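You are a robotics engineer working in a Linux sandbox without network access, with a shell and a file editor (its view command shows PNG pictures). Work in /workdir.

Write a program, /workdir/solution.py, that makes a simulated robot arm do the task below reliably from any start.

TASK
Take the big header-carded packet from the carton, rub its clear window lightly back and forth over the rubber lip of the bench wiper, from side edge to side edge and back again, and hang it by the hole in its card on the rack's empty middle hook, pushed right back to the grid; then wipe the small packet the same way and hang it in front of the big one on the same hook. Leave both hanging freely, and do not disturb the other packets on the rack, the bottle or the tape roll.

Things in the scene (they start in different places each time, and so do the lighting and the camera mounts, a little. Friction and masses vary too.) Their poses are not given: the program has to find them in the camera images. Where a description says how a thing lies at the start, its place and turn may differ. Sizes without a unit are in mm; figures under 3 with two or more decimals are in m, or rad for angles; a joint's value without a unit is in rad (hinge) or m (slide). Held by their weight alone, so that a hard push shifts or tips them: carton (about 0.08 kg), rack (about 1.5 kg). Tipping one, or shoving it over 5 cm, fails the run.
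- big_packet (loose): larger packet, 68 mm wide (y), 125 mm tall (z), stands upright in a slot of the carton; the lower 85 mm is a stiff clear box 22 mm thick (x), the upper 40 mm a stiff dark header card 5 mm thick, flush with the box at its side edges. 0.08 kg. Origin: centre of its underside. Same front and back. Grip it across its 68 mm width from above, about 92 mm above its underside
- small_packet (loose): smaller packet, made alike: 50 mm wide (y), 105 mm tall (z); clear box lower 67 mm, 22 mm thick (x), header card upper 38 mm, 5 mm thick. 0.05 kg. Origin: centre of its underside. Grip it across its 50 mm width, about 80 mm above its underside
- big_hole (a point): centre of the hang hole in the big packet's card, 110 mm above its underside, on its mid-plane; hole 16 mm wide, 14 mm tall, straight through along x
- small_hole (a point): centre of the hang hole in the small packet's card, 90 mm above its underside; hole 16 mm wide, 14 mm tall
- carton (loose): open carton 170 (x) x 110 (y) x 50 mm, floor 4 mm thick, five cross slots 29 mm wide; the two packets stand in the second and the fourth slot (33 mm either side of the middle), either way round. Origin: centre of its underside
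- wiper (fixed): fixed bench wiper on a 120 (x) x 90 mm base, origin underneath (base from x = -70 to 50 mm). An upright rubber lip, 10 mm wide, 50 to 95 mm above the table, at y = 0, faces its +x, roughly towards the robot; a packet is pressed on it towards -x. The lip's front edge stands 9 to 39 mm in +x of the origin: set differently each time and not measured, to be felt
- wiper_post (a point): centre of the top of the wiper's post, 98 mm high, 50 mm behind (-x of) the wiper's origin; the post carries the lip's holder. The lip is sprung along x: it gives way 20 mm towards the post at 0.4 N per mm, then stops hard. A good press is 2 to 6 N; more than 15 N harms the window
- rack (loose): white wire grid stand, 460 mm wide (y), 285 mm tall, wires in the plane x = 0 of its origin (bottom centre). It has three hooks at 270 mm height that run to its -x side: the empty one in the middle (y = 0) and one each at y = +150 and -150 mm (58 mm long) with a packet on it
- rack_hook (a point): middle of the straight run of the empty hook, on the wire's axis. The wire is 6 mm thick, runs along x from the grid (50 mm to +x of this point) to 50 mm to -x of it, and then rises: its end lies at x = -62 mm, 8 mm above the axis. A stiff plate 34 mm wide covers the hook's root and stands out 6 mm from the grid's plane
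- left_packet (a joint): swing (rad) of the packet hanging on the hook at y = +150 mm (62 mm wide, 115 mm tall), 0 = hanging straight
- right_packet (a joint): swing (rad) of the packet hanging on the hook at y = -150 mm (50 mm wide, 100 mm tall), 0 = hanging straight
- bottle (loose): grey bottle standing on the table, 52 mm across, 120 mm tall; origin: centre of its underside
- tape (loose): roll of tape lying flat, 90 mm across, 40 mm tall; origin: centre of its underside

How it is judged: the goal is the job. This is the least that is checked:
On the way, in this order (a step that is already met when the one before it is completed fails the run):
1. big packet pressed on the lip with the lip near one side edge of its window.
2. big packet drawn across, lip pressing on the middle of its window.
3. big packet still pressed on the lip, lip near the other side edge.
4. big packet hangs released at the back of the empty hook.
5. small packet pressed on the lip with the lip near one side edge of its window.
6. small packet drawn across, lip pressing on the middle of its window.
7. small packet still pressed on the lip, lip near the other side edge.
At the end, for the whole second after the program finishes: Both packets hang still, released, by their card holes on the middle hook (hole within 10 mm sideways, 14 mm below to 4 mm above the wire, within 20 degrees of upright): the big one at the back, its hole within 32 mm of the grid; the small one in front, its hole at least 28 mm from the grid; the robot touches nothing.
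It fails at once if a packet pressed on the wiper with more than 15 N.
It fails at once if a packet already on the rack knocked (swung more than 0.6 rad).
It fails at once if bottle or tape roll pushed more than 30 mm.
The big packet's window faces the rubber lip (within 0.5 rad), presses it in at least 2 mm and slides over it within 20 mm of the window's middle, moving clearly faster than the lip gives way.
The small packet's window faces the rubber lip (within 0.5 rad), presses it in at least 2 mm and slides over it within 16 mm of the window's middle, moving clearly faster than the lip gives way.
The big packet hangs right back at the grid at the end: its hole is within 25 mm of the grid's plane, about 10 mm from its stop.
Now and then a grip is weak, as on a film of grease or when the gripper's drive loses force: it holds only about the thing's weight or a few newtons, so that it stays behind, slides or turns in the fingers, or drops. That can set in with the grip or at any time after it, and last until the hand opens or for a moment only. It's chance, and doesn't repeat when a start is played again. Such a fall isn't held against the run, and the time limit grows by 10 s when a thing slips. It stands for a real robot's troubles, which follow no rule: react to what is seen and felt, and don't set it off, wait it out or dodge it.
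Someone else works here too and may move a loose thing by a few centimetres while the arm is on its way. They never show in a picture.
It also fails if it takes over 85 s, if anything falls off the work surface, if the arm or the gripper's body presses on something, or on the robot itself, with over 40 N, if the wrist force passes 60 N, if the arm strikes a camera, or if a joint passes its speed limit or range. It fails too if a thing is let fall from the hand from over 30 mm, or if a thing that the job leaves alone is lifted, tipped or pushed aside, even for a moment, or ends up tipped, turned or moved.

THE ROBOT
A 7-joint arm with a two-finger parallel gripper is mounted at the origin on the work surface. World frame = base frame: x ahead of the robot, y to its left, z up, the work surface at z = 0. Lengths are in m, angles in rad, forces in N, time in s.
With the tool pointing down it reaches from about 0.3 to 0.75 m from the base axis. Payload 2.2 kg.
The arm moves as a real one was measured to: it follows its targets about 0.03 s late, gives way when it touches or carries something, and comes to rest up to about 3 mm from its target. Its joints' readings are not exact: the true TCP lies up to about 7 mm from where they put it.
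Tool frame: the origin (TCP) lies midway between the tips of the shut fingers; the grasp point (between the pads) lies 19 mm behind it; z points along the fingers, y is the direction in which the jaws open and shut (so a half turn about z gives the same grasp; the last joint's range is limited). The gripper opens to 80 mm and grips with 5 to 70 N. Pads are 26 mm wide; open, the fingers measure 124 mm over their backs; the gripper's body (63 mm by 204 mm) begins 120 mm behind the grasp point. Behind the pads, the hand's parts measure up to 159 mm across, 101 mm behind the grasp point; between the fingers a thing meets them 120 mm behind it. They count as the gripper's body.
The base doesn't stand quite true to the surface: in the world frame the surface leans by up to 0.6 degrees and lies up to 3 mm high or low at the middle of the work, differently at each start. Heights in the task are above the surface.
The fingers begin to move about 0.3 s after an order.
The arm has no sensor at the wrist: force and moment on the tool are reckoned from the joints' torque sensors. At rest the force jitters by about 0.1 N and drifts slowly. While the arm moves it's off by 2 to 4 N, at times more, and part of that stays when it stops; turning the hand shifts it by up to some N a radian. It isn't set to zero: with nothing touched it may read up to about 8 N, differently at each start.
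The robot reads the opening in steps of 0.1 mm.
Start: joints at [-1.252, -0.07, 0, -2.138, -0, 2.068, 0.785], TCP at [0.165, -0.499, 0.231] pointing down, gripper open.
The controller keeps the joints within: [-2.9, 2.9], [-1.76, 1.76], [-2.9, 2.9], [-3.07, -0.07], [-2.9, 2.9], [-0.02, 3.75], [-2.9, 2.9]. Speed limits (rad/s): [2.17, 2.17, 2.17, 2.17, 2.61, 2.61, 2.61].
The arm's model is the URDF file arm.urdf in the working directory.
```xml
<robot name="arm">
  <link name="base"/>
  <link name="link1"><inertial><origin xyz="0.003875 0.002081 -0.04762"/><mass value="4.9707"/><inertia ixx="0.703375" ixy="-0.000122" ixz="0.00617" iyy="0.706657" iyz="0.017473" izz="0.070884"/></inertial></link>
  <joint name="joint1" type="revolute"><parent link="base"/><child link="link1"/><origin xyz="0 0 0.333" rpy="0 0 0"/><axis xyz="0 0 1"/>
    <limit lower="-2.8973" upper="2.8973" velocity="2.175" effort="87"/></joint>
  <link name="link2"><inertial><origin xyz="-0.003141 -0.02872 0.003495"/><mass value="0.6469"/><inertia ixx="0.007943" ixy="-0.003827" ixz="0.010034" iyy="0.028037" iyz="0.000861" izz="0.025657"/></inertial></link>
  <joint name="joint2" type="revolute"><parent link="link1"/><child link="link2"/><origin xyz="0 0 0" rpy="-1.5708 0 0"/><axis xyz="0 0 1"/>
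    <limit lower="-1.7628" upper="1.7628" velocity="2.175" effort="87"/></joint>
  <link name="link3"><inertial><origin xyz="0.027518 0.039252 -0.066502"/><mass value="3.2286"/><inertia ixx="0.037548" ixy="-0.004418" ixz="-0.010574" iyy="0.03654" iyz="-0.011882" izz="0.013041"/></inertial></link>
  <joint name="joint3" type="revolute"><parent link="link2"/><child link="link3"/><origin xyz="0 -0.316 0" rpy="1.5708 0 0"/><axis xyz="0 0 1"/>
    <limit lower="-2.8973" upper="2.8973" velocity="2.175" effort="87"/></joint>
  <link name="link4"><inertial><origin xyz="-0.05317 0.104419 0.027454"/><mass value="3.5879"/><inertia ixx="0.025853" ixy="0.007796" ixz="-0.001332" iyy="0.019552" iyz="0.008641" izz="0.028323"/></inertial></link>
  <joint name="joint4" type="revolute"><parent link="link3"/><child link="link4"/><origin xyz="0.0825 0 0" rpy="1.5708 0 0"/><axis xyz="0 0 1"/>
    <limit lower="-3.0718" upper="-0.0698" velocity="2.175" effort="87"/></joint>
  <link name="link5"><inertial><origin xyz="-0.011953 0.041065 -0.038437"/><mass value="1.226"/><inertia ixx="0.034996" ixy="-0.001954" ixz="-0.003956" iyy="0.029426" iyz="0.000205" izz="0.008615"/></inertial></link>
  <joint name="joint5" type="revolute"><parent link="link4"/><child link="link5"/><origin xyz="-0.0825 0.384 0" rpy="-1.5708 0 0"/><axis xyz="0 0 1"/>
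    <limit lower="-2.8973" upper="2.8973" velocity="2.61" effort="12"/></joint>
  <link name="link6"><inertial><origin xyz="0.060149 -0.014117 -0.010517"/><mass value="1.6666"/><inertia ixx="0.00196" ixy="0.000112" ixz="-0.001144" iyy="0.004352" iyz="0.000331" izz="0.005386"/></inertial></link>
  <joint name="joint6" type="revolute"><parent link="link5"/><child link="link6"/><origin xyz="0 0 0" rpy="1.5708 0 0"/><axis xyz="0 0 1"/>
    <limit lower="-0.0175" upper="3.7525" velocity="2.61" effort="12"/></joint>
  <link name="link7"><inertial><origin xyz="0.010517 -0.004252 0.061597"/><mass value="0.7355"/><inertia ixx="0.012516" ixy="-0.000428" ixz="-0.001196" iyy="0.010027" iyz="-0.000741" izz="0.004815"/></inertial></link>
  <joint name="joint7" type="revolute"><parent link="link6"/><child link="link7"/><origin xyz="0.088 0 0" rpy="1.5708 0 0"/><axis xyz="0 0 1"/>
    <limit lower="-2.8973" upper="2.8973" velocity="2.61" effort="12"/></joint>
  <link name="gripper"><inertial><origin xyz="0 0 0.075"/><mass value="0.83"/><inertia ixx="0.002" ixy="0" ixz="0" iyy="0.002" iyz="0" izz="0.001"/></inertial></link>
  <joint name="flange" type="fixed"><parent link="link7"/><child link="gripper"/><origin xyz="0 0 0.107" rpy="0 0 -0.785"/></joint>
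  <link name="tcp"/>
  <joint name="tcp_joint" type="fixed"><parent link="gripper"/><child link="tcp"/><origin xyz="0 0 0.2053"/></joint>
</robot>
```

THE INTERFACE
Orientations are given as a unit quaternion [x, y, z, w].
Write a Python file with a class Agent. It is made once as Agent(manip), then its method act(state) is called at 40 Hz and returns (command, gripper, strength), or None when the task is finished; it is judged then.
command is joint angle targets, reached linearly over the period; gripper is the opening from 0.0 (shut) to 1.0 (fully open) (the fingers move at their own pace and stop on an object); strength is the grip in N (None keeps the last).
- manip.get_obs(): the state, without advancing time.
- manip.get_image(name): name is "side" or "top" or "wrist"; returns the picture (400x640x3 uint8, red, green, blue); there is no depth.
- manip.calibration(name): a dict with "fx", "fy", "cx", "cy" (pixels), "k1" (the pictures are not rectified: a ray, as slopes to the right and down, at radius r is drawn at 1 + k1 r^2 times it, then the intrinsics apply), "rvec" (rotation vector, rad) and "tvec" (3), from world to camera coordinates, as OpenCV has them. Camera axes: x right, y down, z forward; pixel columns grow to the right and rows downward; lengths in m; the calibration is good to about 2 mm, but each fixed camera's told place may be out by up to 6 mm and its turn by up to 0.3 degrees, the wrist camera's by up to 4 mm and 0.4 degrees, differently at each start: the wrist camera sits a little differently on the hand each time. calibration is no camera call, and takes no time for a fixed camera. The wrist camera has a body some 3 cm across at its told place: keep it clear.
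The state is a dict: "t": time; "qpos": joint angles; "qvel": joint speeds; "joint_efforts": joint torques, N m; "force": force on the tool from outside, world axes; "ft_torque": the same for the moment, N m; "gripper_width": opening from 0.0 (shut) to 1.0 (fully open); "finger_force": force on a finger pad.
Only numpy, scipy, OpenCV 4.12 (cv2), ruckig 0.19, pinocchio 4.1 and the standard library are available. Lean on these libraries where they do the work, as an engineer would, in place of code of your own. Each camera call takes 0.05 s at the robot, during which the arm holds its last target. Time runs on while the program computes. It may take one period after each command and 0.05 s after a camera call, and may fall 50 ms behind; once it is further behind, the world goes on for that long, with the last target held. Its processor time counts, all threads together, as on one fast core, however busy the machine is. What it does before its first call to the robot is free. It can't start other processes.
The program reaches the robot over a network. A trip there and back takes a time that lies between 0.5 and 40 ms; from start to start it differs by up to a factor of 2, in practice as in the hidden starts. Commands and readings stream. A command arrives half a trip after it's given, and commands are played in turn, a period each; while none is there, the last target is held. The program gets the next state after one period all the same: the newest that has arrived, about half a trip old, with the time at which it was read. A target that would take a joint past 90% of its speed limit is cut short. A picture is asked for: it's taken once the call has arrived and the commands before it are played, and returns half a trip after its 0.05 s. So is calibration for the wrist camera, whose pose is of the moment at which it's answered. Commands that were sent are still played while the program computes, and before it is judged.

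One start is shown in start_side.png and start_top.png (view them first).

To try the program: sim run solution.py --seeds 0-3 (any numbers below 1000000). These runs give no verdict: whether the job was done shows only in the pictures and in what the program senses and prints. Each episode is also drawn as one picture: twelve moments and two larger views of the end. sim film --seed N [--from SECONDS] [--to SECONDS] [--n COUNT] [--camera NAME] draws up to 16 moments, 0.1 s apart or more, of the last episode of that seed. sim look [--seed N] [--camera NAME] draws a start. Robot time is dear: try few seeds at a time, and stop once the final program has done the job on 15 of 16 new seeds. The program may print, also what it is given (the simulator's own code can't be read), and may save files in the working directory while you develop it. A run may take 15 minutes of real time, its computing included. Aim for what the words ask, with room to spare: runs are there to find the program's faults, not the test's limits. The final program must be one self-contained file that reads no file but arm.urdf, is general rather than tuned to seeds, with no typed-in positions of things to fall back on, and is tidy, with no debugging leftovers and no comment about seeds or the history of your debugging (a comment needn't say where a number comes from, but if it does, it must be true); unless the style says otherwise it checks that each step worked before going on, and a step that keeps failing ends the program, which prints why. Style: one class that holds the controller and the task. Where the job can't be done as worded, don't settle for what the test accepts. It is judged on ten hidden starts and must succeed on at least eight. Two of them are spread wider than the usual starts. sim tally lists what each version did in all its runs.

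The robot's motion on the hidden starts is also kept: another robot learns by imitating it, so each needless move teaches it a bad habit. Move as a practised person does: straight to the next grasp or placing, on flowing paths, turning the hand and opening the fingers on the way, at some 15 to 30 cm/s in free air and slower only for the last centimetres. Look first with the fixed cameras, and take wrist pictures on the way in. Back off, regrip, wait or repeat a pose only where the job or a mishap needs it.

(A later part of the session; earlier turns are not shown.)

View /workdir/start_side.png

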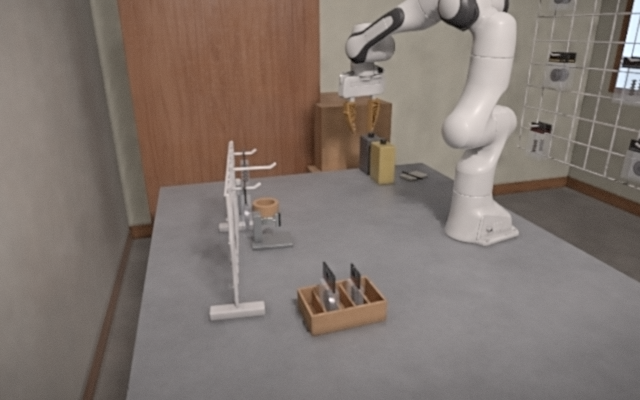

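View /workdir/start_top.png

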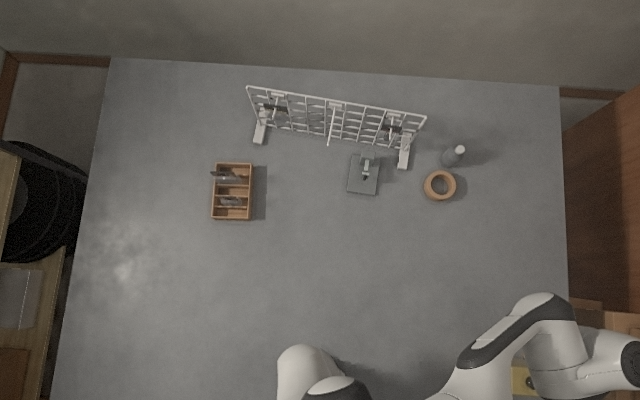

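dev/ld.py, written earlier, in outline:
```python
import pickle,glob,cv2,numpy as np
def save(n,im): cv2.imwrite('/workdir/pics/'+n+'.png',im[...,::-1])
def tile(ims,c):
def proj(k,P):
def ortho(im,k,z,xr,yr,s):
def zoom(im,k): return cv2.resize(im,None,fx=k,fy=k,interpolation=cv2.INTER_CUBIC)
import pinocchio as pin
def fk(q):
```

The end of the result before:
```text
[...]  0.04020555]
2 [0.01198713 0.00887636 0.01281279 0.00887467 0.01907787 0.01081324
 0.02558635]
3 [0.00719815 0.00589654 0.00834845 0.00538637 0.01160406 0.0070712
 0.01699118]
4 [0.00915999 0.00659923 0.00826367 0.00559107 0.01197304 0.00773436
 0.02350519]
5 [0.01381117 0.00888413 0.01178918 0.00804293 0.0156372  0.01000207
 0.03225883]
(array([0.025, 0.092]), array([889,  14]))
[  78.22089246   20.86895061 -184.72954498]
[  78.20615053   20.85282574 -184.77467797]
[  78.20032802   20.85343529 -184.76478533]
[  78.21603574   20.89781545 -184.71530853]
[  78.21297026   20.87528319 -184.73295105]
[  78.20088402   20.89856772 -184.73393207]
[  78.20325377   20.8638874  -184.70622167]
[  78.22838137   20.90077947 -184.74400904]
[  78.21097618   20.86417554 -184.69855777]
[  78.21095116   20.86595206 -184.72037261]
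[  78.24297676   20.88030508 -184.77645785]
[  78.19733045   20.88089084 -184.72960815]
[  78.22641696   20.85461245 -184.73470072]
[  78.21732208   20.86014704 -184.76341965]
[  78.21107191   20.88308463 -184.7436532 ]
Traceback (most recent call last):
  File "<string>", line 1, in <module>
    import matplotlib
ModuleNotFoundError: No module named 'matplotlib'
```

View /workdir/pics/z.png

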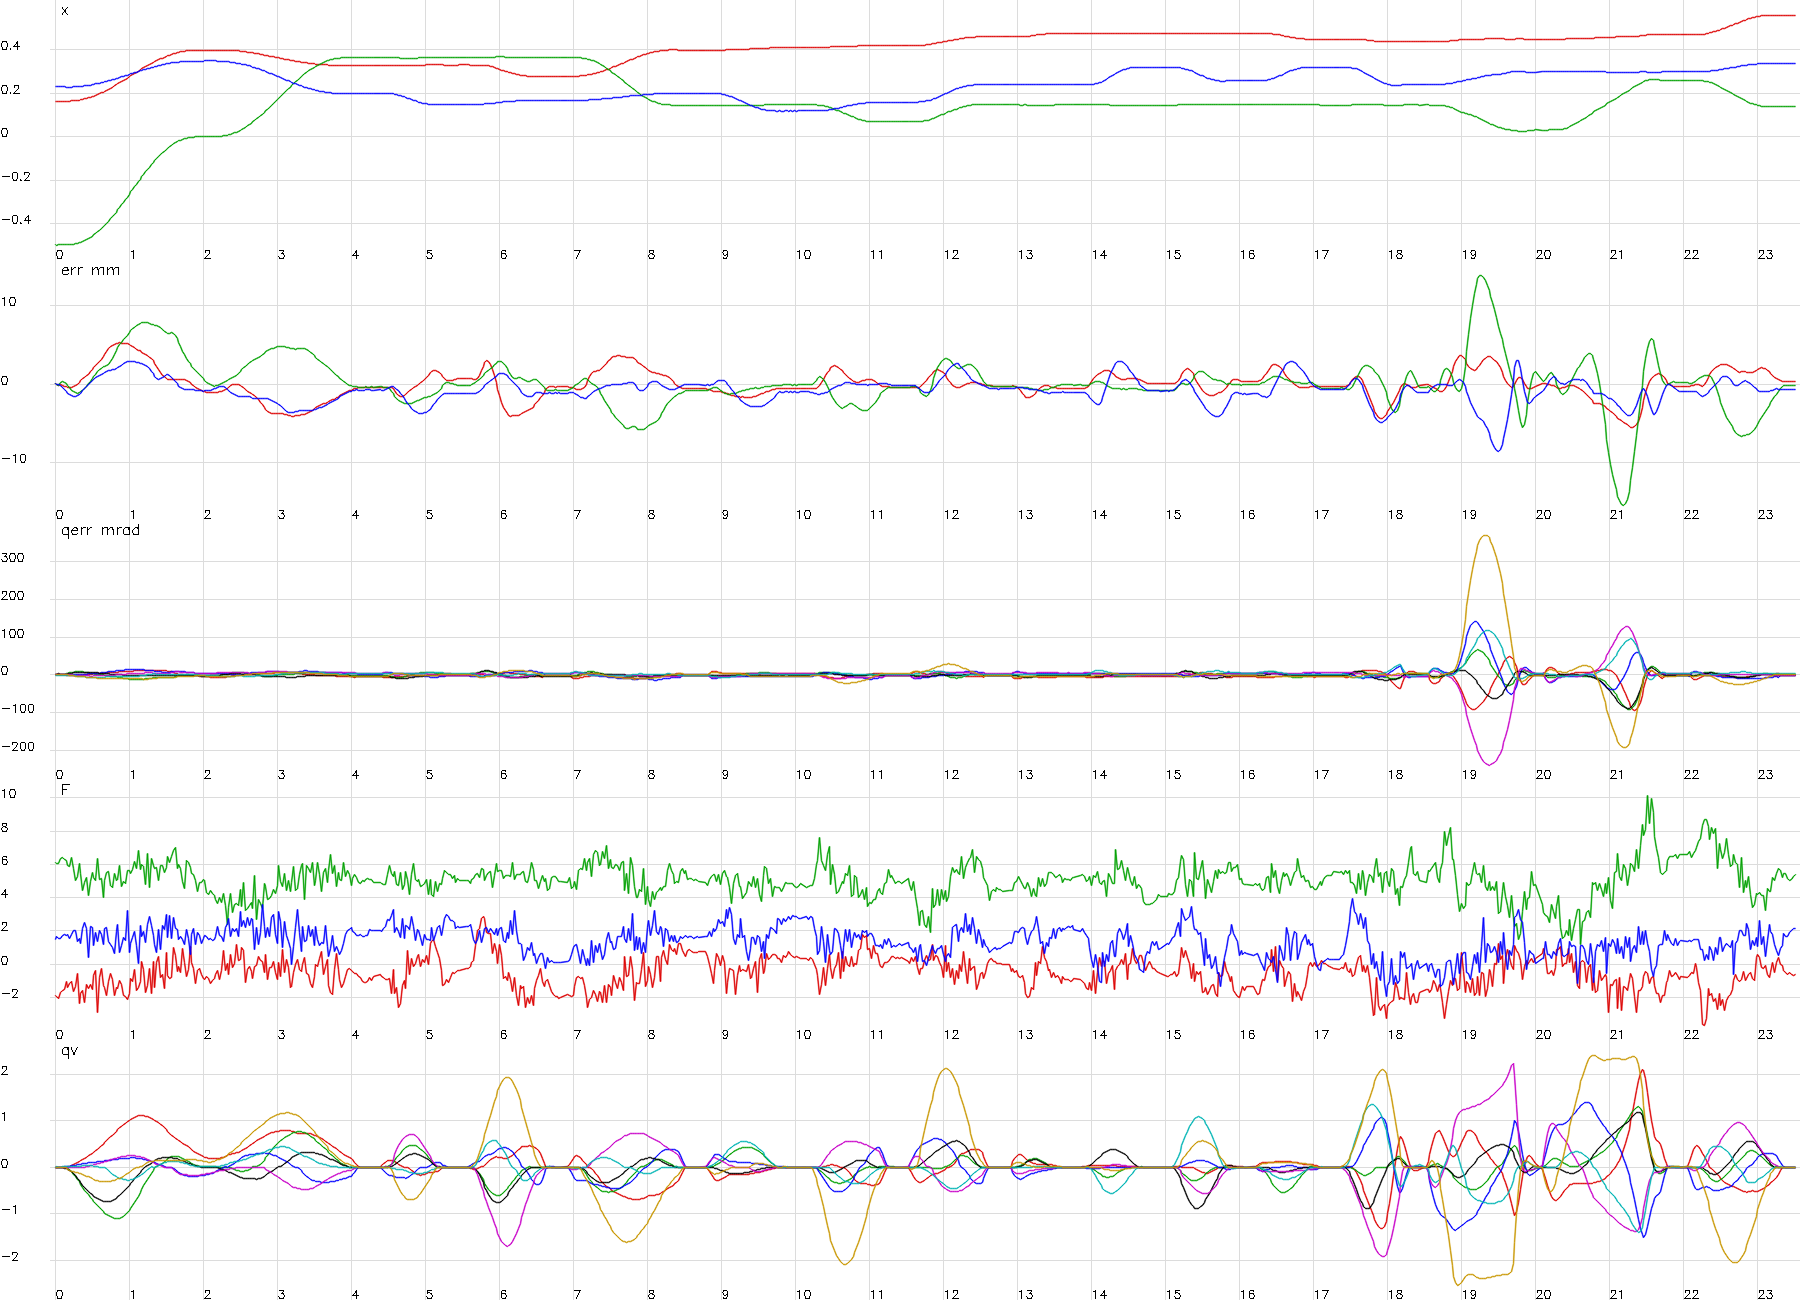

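```bash
cd /workdir/dev; cat > t1.py <<'E'
from ld import *
L,P=pickle.load(open('../data/survey.pkl','rb'))
def ray(k,uv):
    n=cv2.undistortPoints(np.array([[uv]],float),np.array([[k['fx'],0,k['cx']],[0,k['fy'],k['cy']],[0,0,1]]),np.array([k['k1'],0,0,0]))[0,0]
    R=cv2.Rodrigues(k['rvec'])[0];return -R.T@k['tvec'],R.T@np.r_[n,1]
def at(i,uv,z):
    o,d=ray(P[i]['cal'],uv);return o+d*(z-o[2])/d[2]
a=at(14,(1372-1280,805-800),.285);b=at(14,(1742-1280,988-800),.278);c=at(14,(1733-1280,830-800),.27);print(a,b,c)
yaw=np.arctan2(*(c-b)[1::-1]);print(yaw)
e=np.array([np.cos(yaw),np.sin(yaw),0]);f=np.array([-e[1],e[0],0]);o=b+.112*e;o[2]=0;print(o)
Z,Y=np.meshgrid(np.arange(.3,-.01,-.0006),np.arange(.26,-.26,-.0006),indexing='ij')
W=o+Y[...,None]*f+Z[...,None]*[0,0,1]
save('z',tile([cv2.remap(P[i]['im'],proj(P[i]['cal'],W).astype('f4'),None,2) for i in (10,11,12,14)],2))
save('z2',tile([zoom(P[7]['im'][0:160,340:500],5),zoom(P[5]['im'][0:180,390:570],5)[100:,:800],zoom(P[11]['im'][110:270,320:480],5),zoom(P[13]['im'][20:180,330:490],5)],2))
print(at(7,(1035-640,150),.008),at(7,(1114-640,127),.008),at(7,(1004-640,42),.008))
E
python3 t1.py
```

View /workdir/pics/z.png

View /workdir/pics/z2.png

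```text
[0.72152573 0.25203333 0.285     ] [0.58356384 0.02657717 0.278     ] [0.68984404 0.01990299 0.27      ]
-0.06271561518121921
[0.69534365 0.01955762 0.        ]
[0.54287884 0.04398563 0.008     ] [ 0.55958277 -0.04304517  0.008     ] [0.6614884  0.06641004 0.008     ]
```

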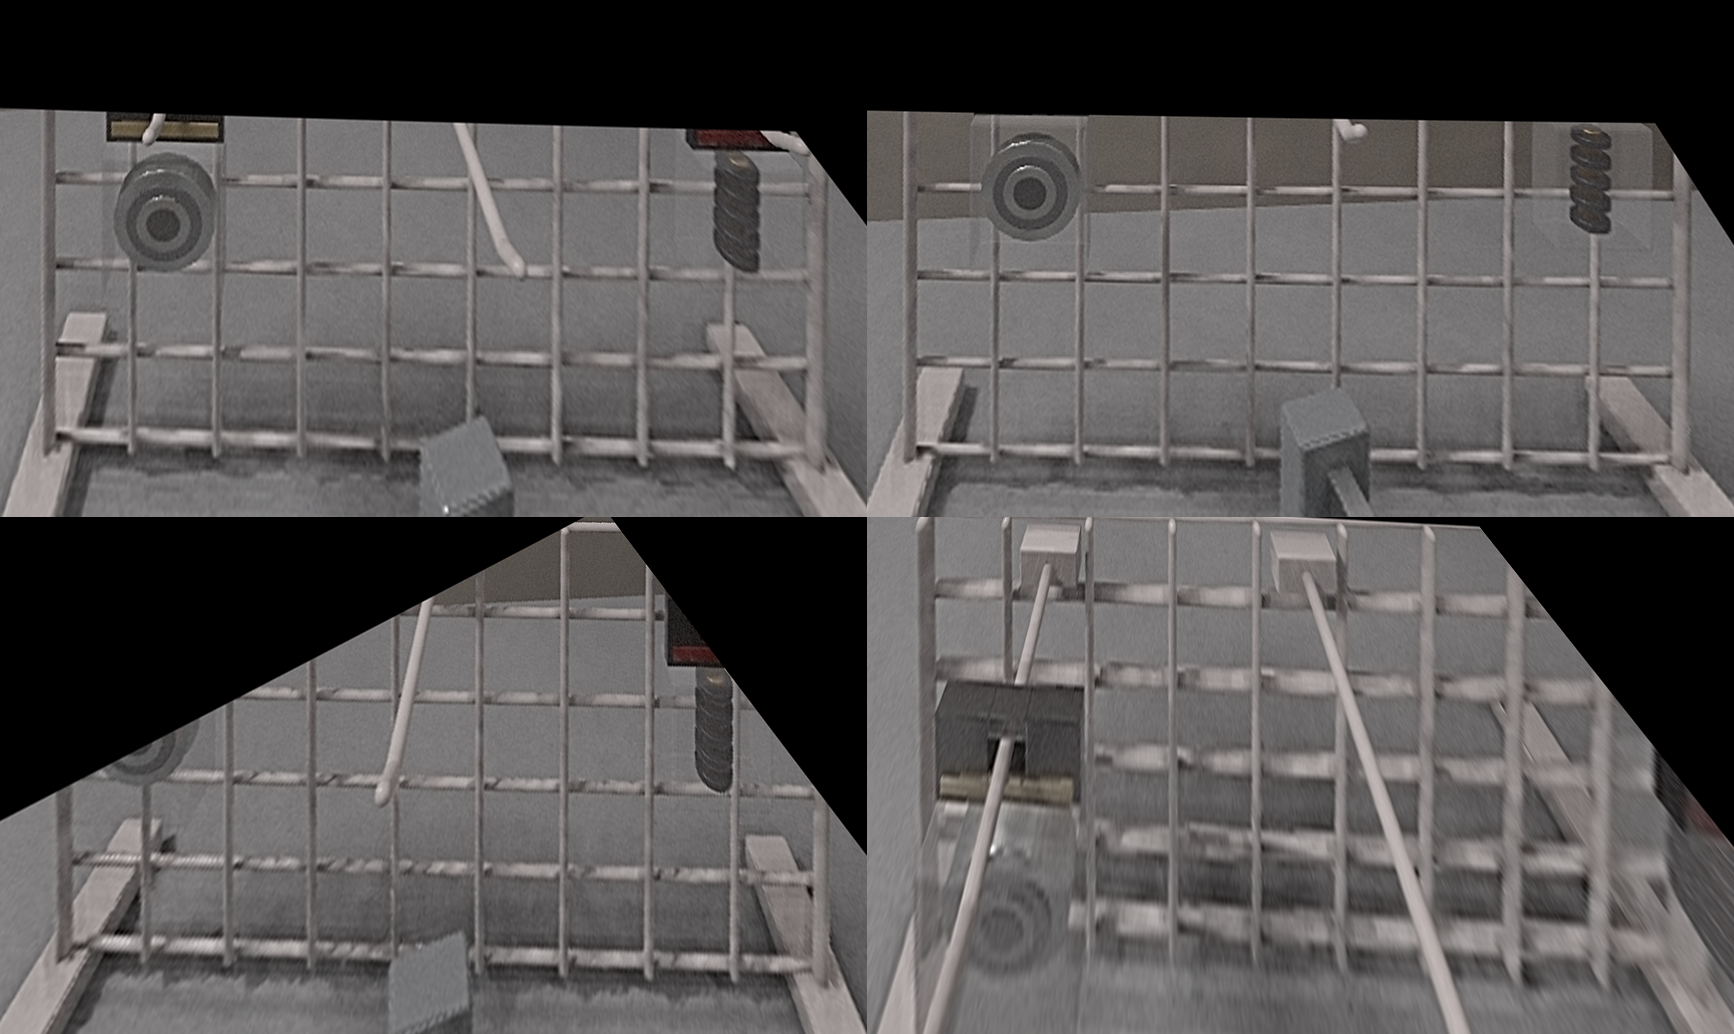

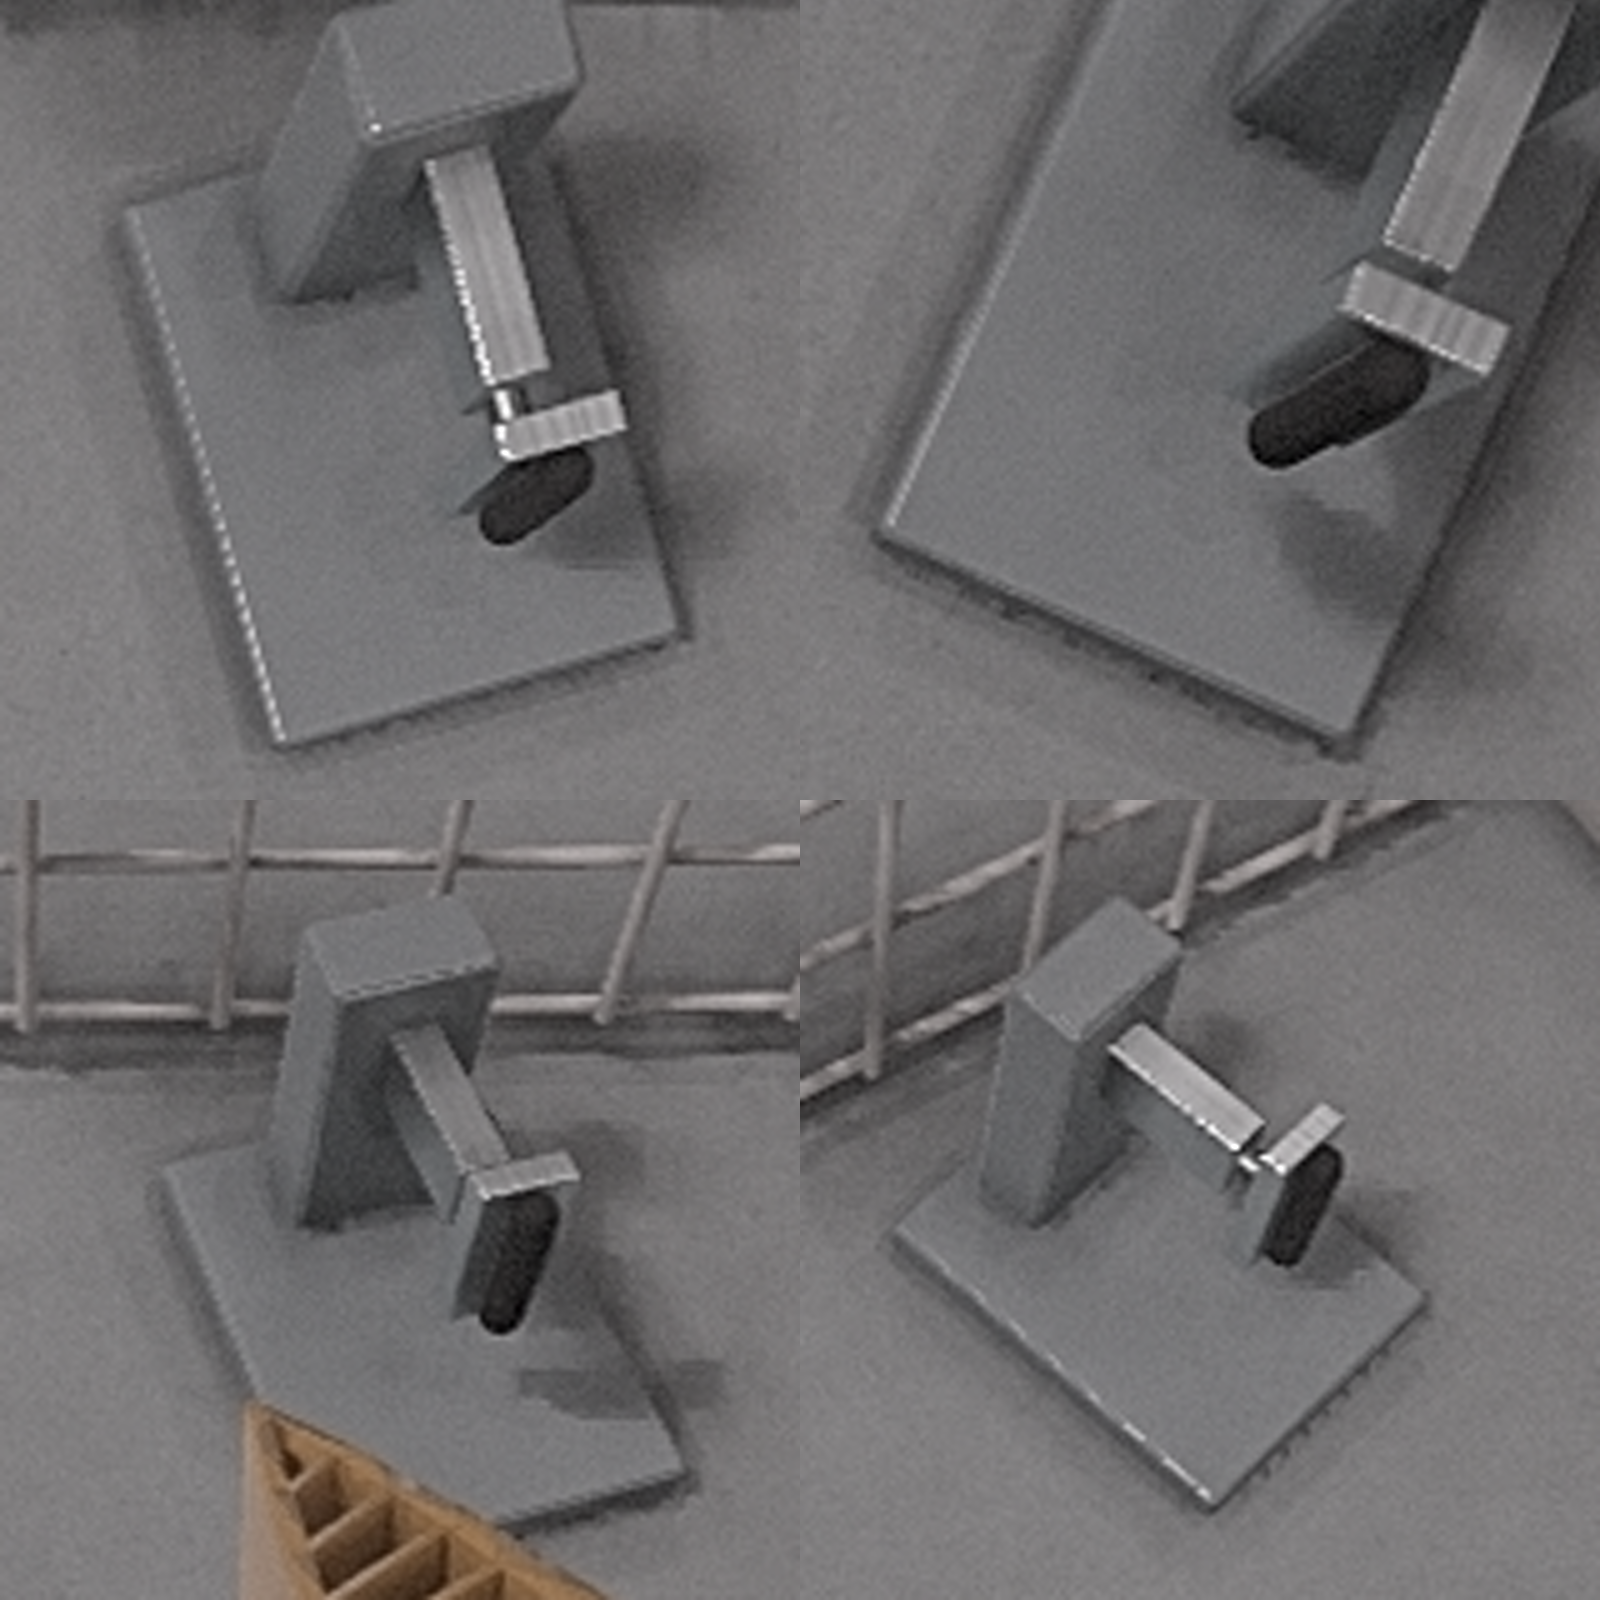

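```bash
cd /workdir/dev; cat > vis.py <<'E'
from types import SimpleNamespace
import cv2
import numpy as np
from scipy.spatial.transform import Rotation

MM = 1e-3


def frame(xyz=(0, 0, 0), yaw=0.0, pitch=0.0, roll=0.0):
    """Homogeneous transform from a position and z-y-x Euler angles."""
    T = np.eye(4)
    T[:3, :3] = Rotation.from_euler("ZYX", [yaw, pitch, roll]).as_matrix()
    T[:3, 3] = xyz
    return T


def apply(T, points):
    return np.asarray(points) @ T[:3, :3].T + T[:3, 3]


def heading(T):
    return np.arctan2(T[1, 0], T[0, 0])


def wire(a, b, radius, shade=0):
    return [[*a, *b, radius, shade]]


def rectangle(x0, x1, y0, y1, z, shade=0):
    c = [(x0, y0, z), (x1, y0, z), (x1, y1, z), (x0, y1, z)]
    return [[*c[i], *c[(i + 1) % 4], 0, shade] for i in range(4)]


def outline(lo, hi, eye, shade=0):
    """Silhouette edges of an axis-aligned box seen from eye, counter-clockwise."""
    edges = {}
    for axis in range(3):
        for side, facing in ((lo, eye[axis] < lo[axis]), (hi, eye[axis] > hi[axis])):
            if not facing:
                continue
            u, v = (axis + 1) % 3, (axis + 2) % 3
            face = np.tile(np.array(side, float), (4, 1))
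            face[:, u] = lo[u], hi[u], hi[u], lo[u]
            face[:, v] = lo[v], lo[v], hi[v], hi[v]
            ring = [tuple(p) for p in (face if side is hi else face[::-1])]
            for a, b in zip(ring, ring[1:] + ring[:1]):
                if edges.pop((b, a), None) is None:
                    edges[a, b] = [*a, *b, 0, shade]
    return list(edges.values())


def model(strokes, pitch):
    """Cut strokes (mm) into short pieces: centres, half-extents, radii (m) and shades."""
    rows = []
    for s in np.array(strokes, float):
        n = max(1, round(np.linalg.norm(s[3:6] - s[:3]) / pitch))
        step = (s[3:6] - s[:3]) / n
        rows += [[*(s[:3] + (i + 0.5) * step), *(step / 2), s[6], s[7]] for i in range(n)]
    rows = np.array(rows)
    return SimpleNamespace(at=rows[:, :3] * MM, half=rows[:, 3:6] * MM, radius=rows[:, 6] * MM, shade=rows[:, 7])


def make_view(image, cal, pose=None):
    if pose is None:
        to_cam = np.eye(4)
        to_cam[:3, :3], to_cam[:3, 3] = cv2.Rodrigues(np.asarray(cal["rvec"], float))[0], cal["tvec"]
        pose = np.linalg.inv(to_cam)
    rgb = cv2.GaussianBlur(image.astype(np.float32), (0, 0), 0.7)
    return SimpleNamespace(rgb=rgb, grey=cv2.cvtColor(rgb, cv2.COLOR_RGB2GRAY), pose=pose, k1=cal["k1"],
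                           focal=np.array([cal["fx"], cal["fy"]]), centre=np.array([cal["cx"], cal["cy"]]), rows=(0, image.shape[0]))


def project(view, points):
    c = (points - view.pose[:3, 3]) @ view.pose[:3, :3]
    n = c[..., :2] / np.maximum(c[..., 2:], 0.01)
    r2 = np.minimum(n[..., :1] ** 2 + n[..., 1:] ** 2, 2.0)
    return n * (1 + view.k1 * r2) * view.focal + view.centre


def sample(image, pixels):
    flat = pixels.reshape(len(pixels), -1, 2).astype(np.float32)
    out = cv2.remap(image, flat, None, cv2.INTER_LINEAR, borderMode=cv2.BORDER_REPLICATE)
    return out.reshape(pixels.shape[:-1] + image.shape[2:])


def imaged(view, shape, T):
    """The pieces of a model in a picture: pixel, half-extent, outward normal, half-width and which are in view."""
    at = apply(T, shape.at)
    pixel = project(view, at)
    along = project(view, at + shape.half @ T[:3, :3].T) - pixel
    length = np.linalg.norm(along, axis=1, keepdims=True) + 1e-9
    normal = along[:, ::-1] * [-1, 1] / length
    ray = at - view.pose[:3, 3]
    side = np.cross(ray, shape.half @ T[:3, :3].T)
    side *= (shape.radius / (np.linalg.norm(side, axis=1) + 1e-12))[:, None]
    width = np.abs(((project(view, at + side) - pixel) * normal).sum(1))
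    seen = ((pixel > [4, view.rows[0] + 4]) & (pixel < [view.grey.shape[1] - 5, view.rows[1] - 5])).all(1)
    return pixel, along, normal, width, seen & (length[:, 0] > 0.3)


def find_edges(view, shape, T, span):
    """For each piece in view, the pixel of the best matching edge within span pixels along its normal."""
    pixel, along, normal, width, seen = imaged(view, shape, T)
    index = np.flatnonzero(seen)
    if len(index) == 0:
        return index, pixel[:0], normal[:0], np.zeros(0)
    pixel, along, normal, width, shade = pixel[seen], along[seen], normal[seen], width[seen], shape.shade[seen, None]
    steps = np.arange(-span - 1.5, span + 1.6, 1.0)
    lanes = pixel[:, None] + along[:, None] * np.linspace(-0.75, 0.75, 4)[:, None]
    strength = []
    for side in (1, -1):
        across = (steps + side * width[:, None])[..., None] * normal[:, None]
        slope = np.diff(sample(view.rgb, lanes[:, :, None] + across[:, None]).mean(1), axis=1)
        strength.append(np.where(shade == 0, np.sqrt((slope ** 2).mean(2)), np.maximum(-side * shade * slope.mean(2), 0)))
    response = np.where(width[:, None] > 0, np.sqrt(strength[0] * strength[1]), strength[0])
    offsets = steps[1:-2] + 0.5
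    k = np.argmax(response[:, 1:-1] * np.exp(-0.5 * (offsets / span) ** 2), axis=1)
    a, b, c = (response[np.arange(len(k)), k + i] for i in range(3))
    peak = (b >= a) & (b >= c)
    shift = offsets[k] + np.where(peak, 0.5 * (c - a) / np.maximum(2 * b - a - c, 1e-6), 0)
    return index, pixel + shift[:, None] * normal, normal, peak * np.clip((b - 1.5) / 5, 0, 1)


def nudge(T, twist):
    D = np.eye(4)
    D[:3, :3], D[:3, 3] = cv2.Rodrigues(twist[3:])[0], twist[:3]
    return T @ D


def fit(view, shape, prior, sigma, spans=(6, 3, 2)):
    """Refine a pose on the picture's edges; sigma is the prior's spread (m, rad) in the thing's own axes.
    Returns the pose and the share of the pieces in view that found an edge within a pixel."""
    twist, sigma = np.zeros(6), np.asarray(sigma, float)
    for span in spans:
        index, found, normal, weight = find_edges(view, shape, nudge(prior, twist), span)
        if len(index) < 4:
            return prior, 0.0
        def miss(t):
            return ((project(view, apply(nudge(prior, t), shape.at[index])) - found) * normal).sum(1)
        e = miss(twist)
        J = np.stack([miss(twist + d) - e for d in np.eye(6) * 1e-5], 1) * 1e5
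        step = np.zeros(6)
        for scale in span * np.array([1, 0.6, 0.4, 0.25, 0.25]):
            w = weight / (1 + ((e + J @ step) / scale) ** 2) ** 2
            step = -np.linalg.solve(J.T @ (J * w[:, None]) + np.diag(sigma ** -2), J.T @ (w * e) + twist / sigma ** 2)
        twist = twist + step
    return nudge(prior, twist), float(np.mean((np.abs(e + J @ step) < 1) & (weight > 0.2)))


def overhead(view, image, z, centre, size, step):
    """The image resampled on a level grid at height z; also returns the grid's world points."""
    x, y = (np.arange(-s / 2, s / 2, step) + c for s, c in zip(size, centre))
    grid = np.stack(np.broadcast_arrays(x[:, None], y[None], z), -1)
    return sample(image, project(view, grid)), grid
E
cat >> ld.py <<'E'
def draw(view,items,k=1,crop=None):
    import vis
    im=zoom(np.clip(view.rgb,0,255).astype('u1'),k)
    for shape,T in items:
        p,a,n,w,seen=vis.imaged(view,shape,T)
        for pp,aa,nn,ww in zip(p[seen],a[seen],n[seen],w[seen]):
            for s in (1,-1):
                f=lambda v:tuple((((v+s*ww*nn+.5)*k-.5)*16).astype(int).tolist())
                cv2.line(im,f(pp-.5*aa),f(pp+.5*aa),(0,255,0),1,16,4)
    if crop is not None:
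        c,h=crop;im=cv2.getRectSubPix(im,(2*h*k,2*h*k),(float(c[0]*k),float(c[1]*k)))
    return im
E
cat > ba.py <<'E'
from ld import *
from vis import *
from scipy.optimize import least_squares
L,P=pickle.load(open('../data/survey.pkl','rb'))
def ba(mk,par,views,T0,pitch,rounds=(6,3,2,2),prior=3.,sig=[.003]*3+[.005]*3,free=None):
    names=list(par);v0=np.array([par[n] for n in names],float);v=v0.copy()
    def mkm(v,counts=None):
        S=np.array(mk(SimpleNamespace(**dict(zip(names,v)))),float)
        if counts is None: return np.maximum(1,np.round(np.linalg.norm(S[:,3:6]-S[:,:3],axis=1)/pitch)).astype(int)
        i=np.repeat(np.arange(len(S)),counts);u=np.concatenate([(np.arange(n)+.5)/n for n in counts])[:,None];S=S[i];d=S[:,3:6]-S[:,:3]
        return SimpleNamespace(at=(S[:,:3]+u*d)*MM,half=d/counts[i][:,None]/2*MM,radius=S[:,6]*MM,shade=S[:,7])
    cnt=mkm(v);n=len(v)
    x=np.r_[v,np.zeros(6),np.zeros(6*len(views))]
    Ts=lambda x:[nudge(nudge(T0,x[n:n+6]*1e-3),x[n+6+6*i:n+12+6*i]*1e-3) for i in range(len(views))]
    for span in rounds:
        sh=mkm(x[:n],cnt);M=[find_edges(V,sh,T,span) for V,T in zip(views,Ts(x))]
        def res(x):
            sh=mkm(x[:n],cnt)
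            return np.concatenate([np.sqrt(w)*((project(V,apply(T,sh.at[i]))-f)*nn).sum(1) for V,T,(i,f,nn,w) in zip(views,Ts(x),M)]+[(x[:n]-v0)/prior*.2,x[n+6:]*1e-3/np.tile(sig,len(views))*.3])
        r=least_squares(res,x,loss='cauchy',f_scale=span/4,max_nfev=12);x=r.x
    print({k:round(float(a),2) for k,a in zip(names,x[:n])},'med',np.median(abs(r.fun)));print(x[n:n+6].round(1));print(x[n+6:].reshape(-1,6).round(1))
    return mkm(x[:n],cnt),Ts(x)
def rack(p):
    s=[]
    for k in range(1,9): s+=wire((p.vx,-p.w+k*p.w/4.5,30),(p.vx,-p.w+k*p.w/4.5,285),2.2)
    for y in (-p.e,p.e):
        s+=wire((p.ex,y,30),(p.ex,y,285),4)+rectangle(-p.fx,p.fb,*sorted([np.sign(y)*p.f0,np.sign(y)*p.f1]),p.fz,1)
    for z in (p.z0,p.z1,p.z2,p.z3,p.z4,p.z5): s+=wire((p.hx,-230,z),(p.hx,230,z),2.2)
    s+=3*(wire((-8,0,270),(-100,0,270),3,1)+wire((-100,0,270),(-112,0,278),3,1))+3*[[-114.5,1.5,279.7,-114.5,-1.5,279.7,0,1]]
    return s
if __name__=='__main__':
    V=[make_view(P[i]['im'],P[i]['cal']) for i in range(8,15)]
    sh,Ts=ba(rack,dict(vx=0,w=230,e=230,ex=0,fx=60,fb=60,f0=215,f1=245,fz=16,z0=33,z1=84,z2=135,z3=186,z4=237,z5=288,hx=3),V,frame((.6953,.0196,0),-.0627),17,rounds=(8,6,4,3,2,2))
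    save('z',tile([draw(V[i],[(sh,Ts[i])],3)[:720] for i in (2,4,6)],1))
E
python3 ba.py
```

View /workdir/pics/z.png

```text
{'vx': -0.02, 'w': 229.01, 'e': 229.79, 'ex': 0.08, 'fx': 59.61, 'fb': 59.97, 'f0': 216.14, 'f1': 245.1, 'fz': 15.89, 'z0': 19.34, 'z1': 72.77, 'z2': 125.41, 'z3': 179.22, 'z4': 231.53, 'z5': 276.25, 'hx': 3.75} med 0.14902308353363736
[  1.9   2.    6.9  -0.1  -7.6 -14. ]
[[ 1.  -1.4  0.6 -0.8 -1.6 -0.1]
 [-0.5  0.9  0.3  0.5  1.8  1.6]
 [-0.4  1.2  0.4  1.5  1.6  2.1]
 [-2.3  3.2 -1.3  0.6  0.1  0.6]
 [ 1.9 -3.1  0.4  2.3 -3.7 -3.6]
 [-1.3  1.3 -0.2 -1.4  3.5 -0.1]
 [ 1.6 -2.4 -0.2 -2.9 -1.6 -0.9]]
```

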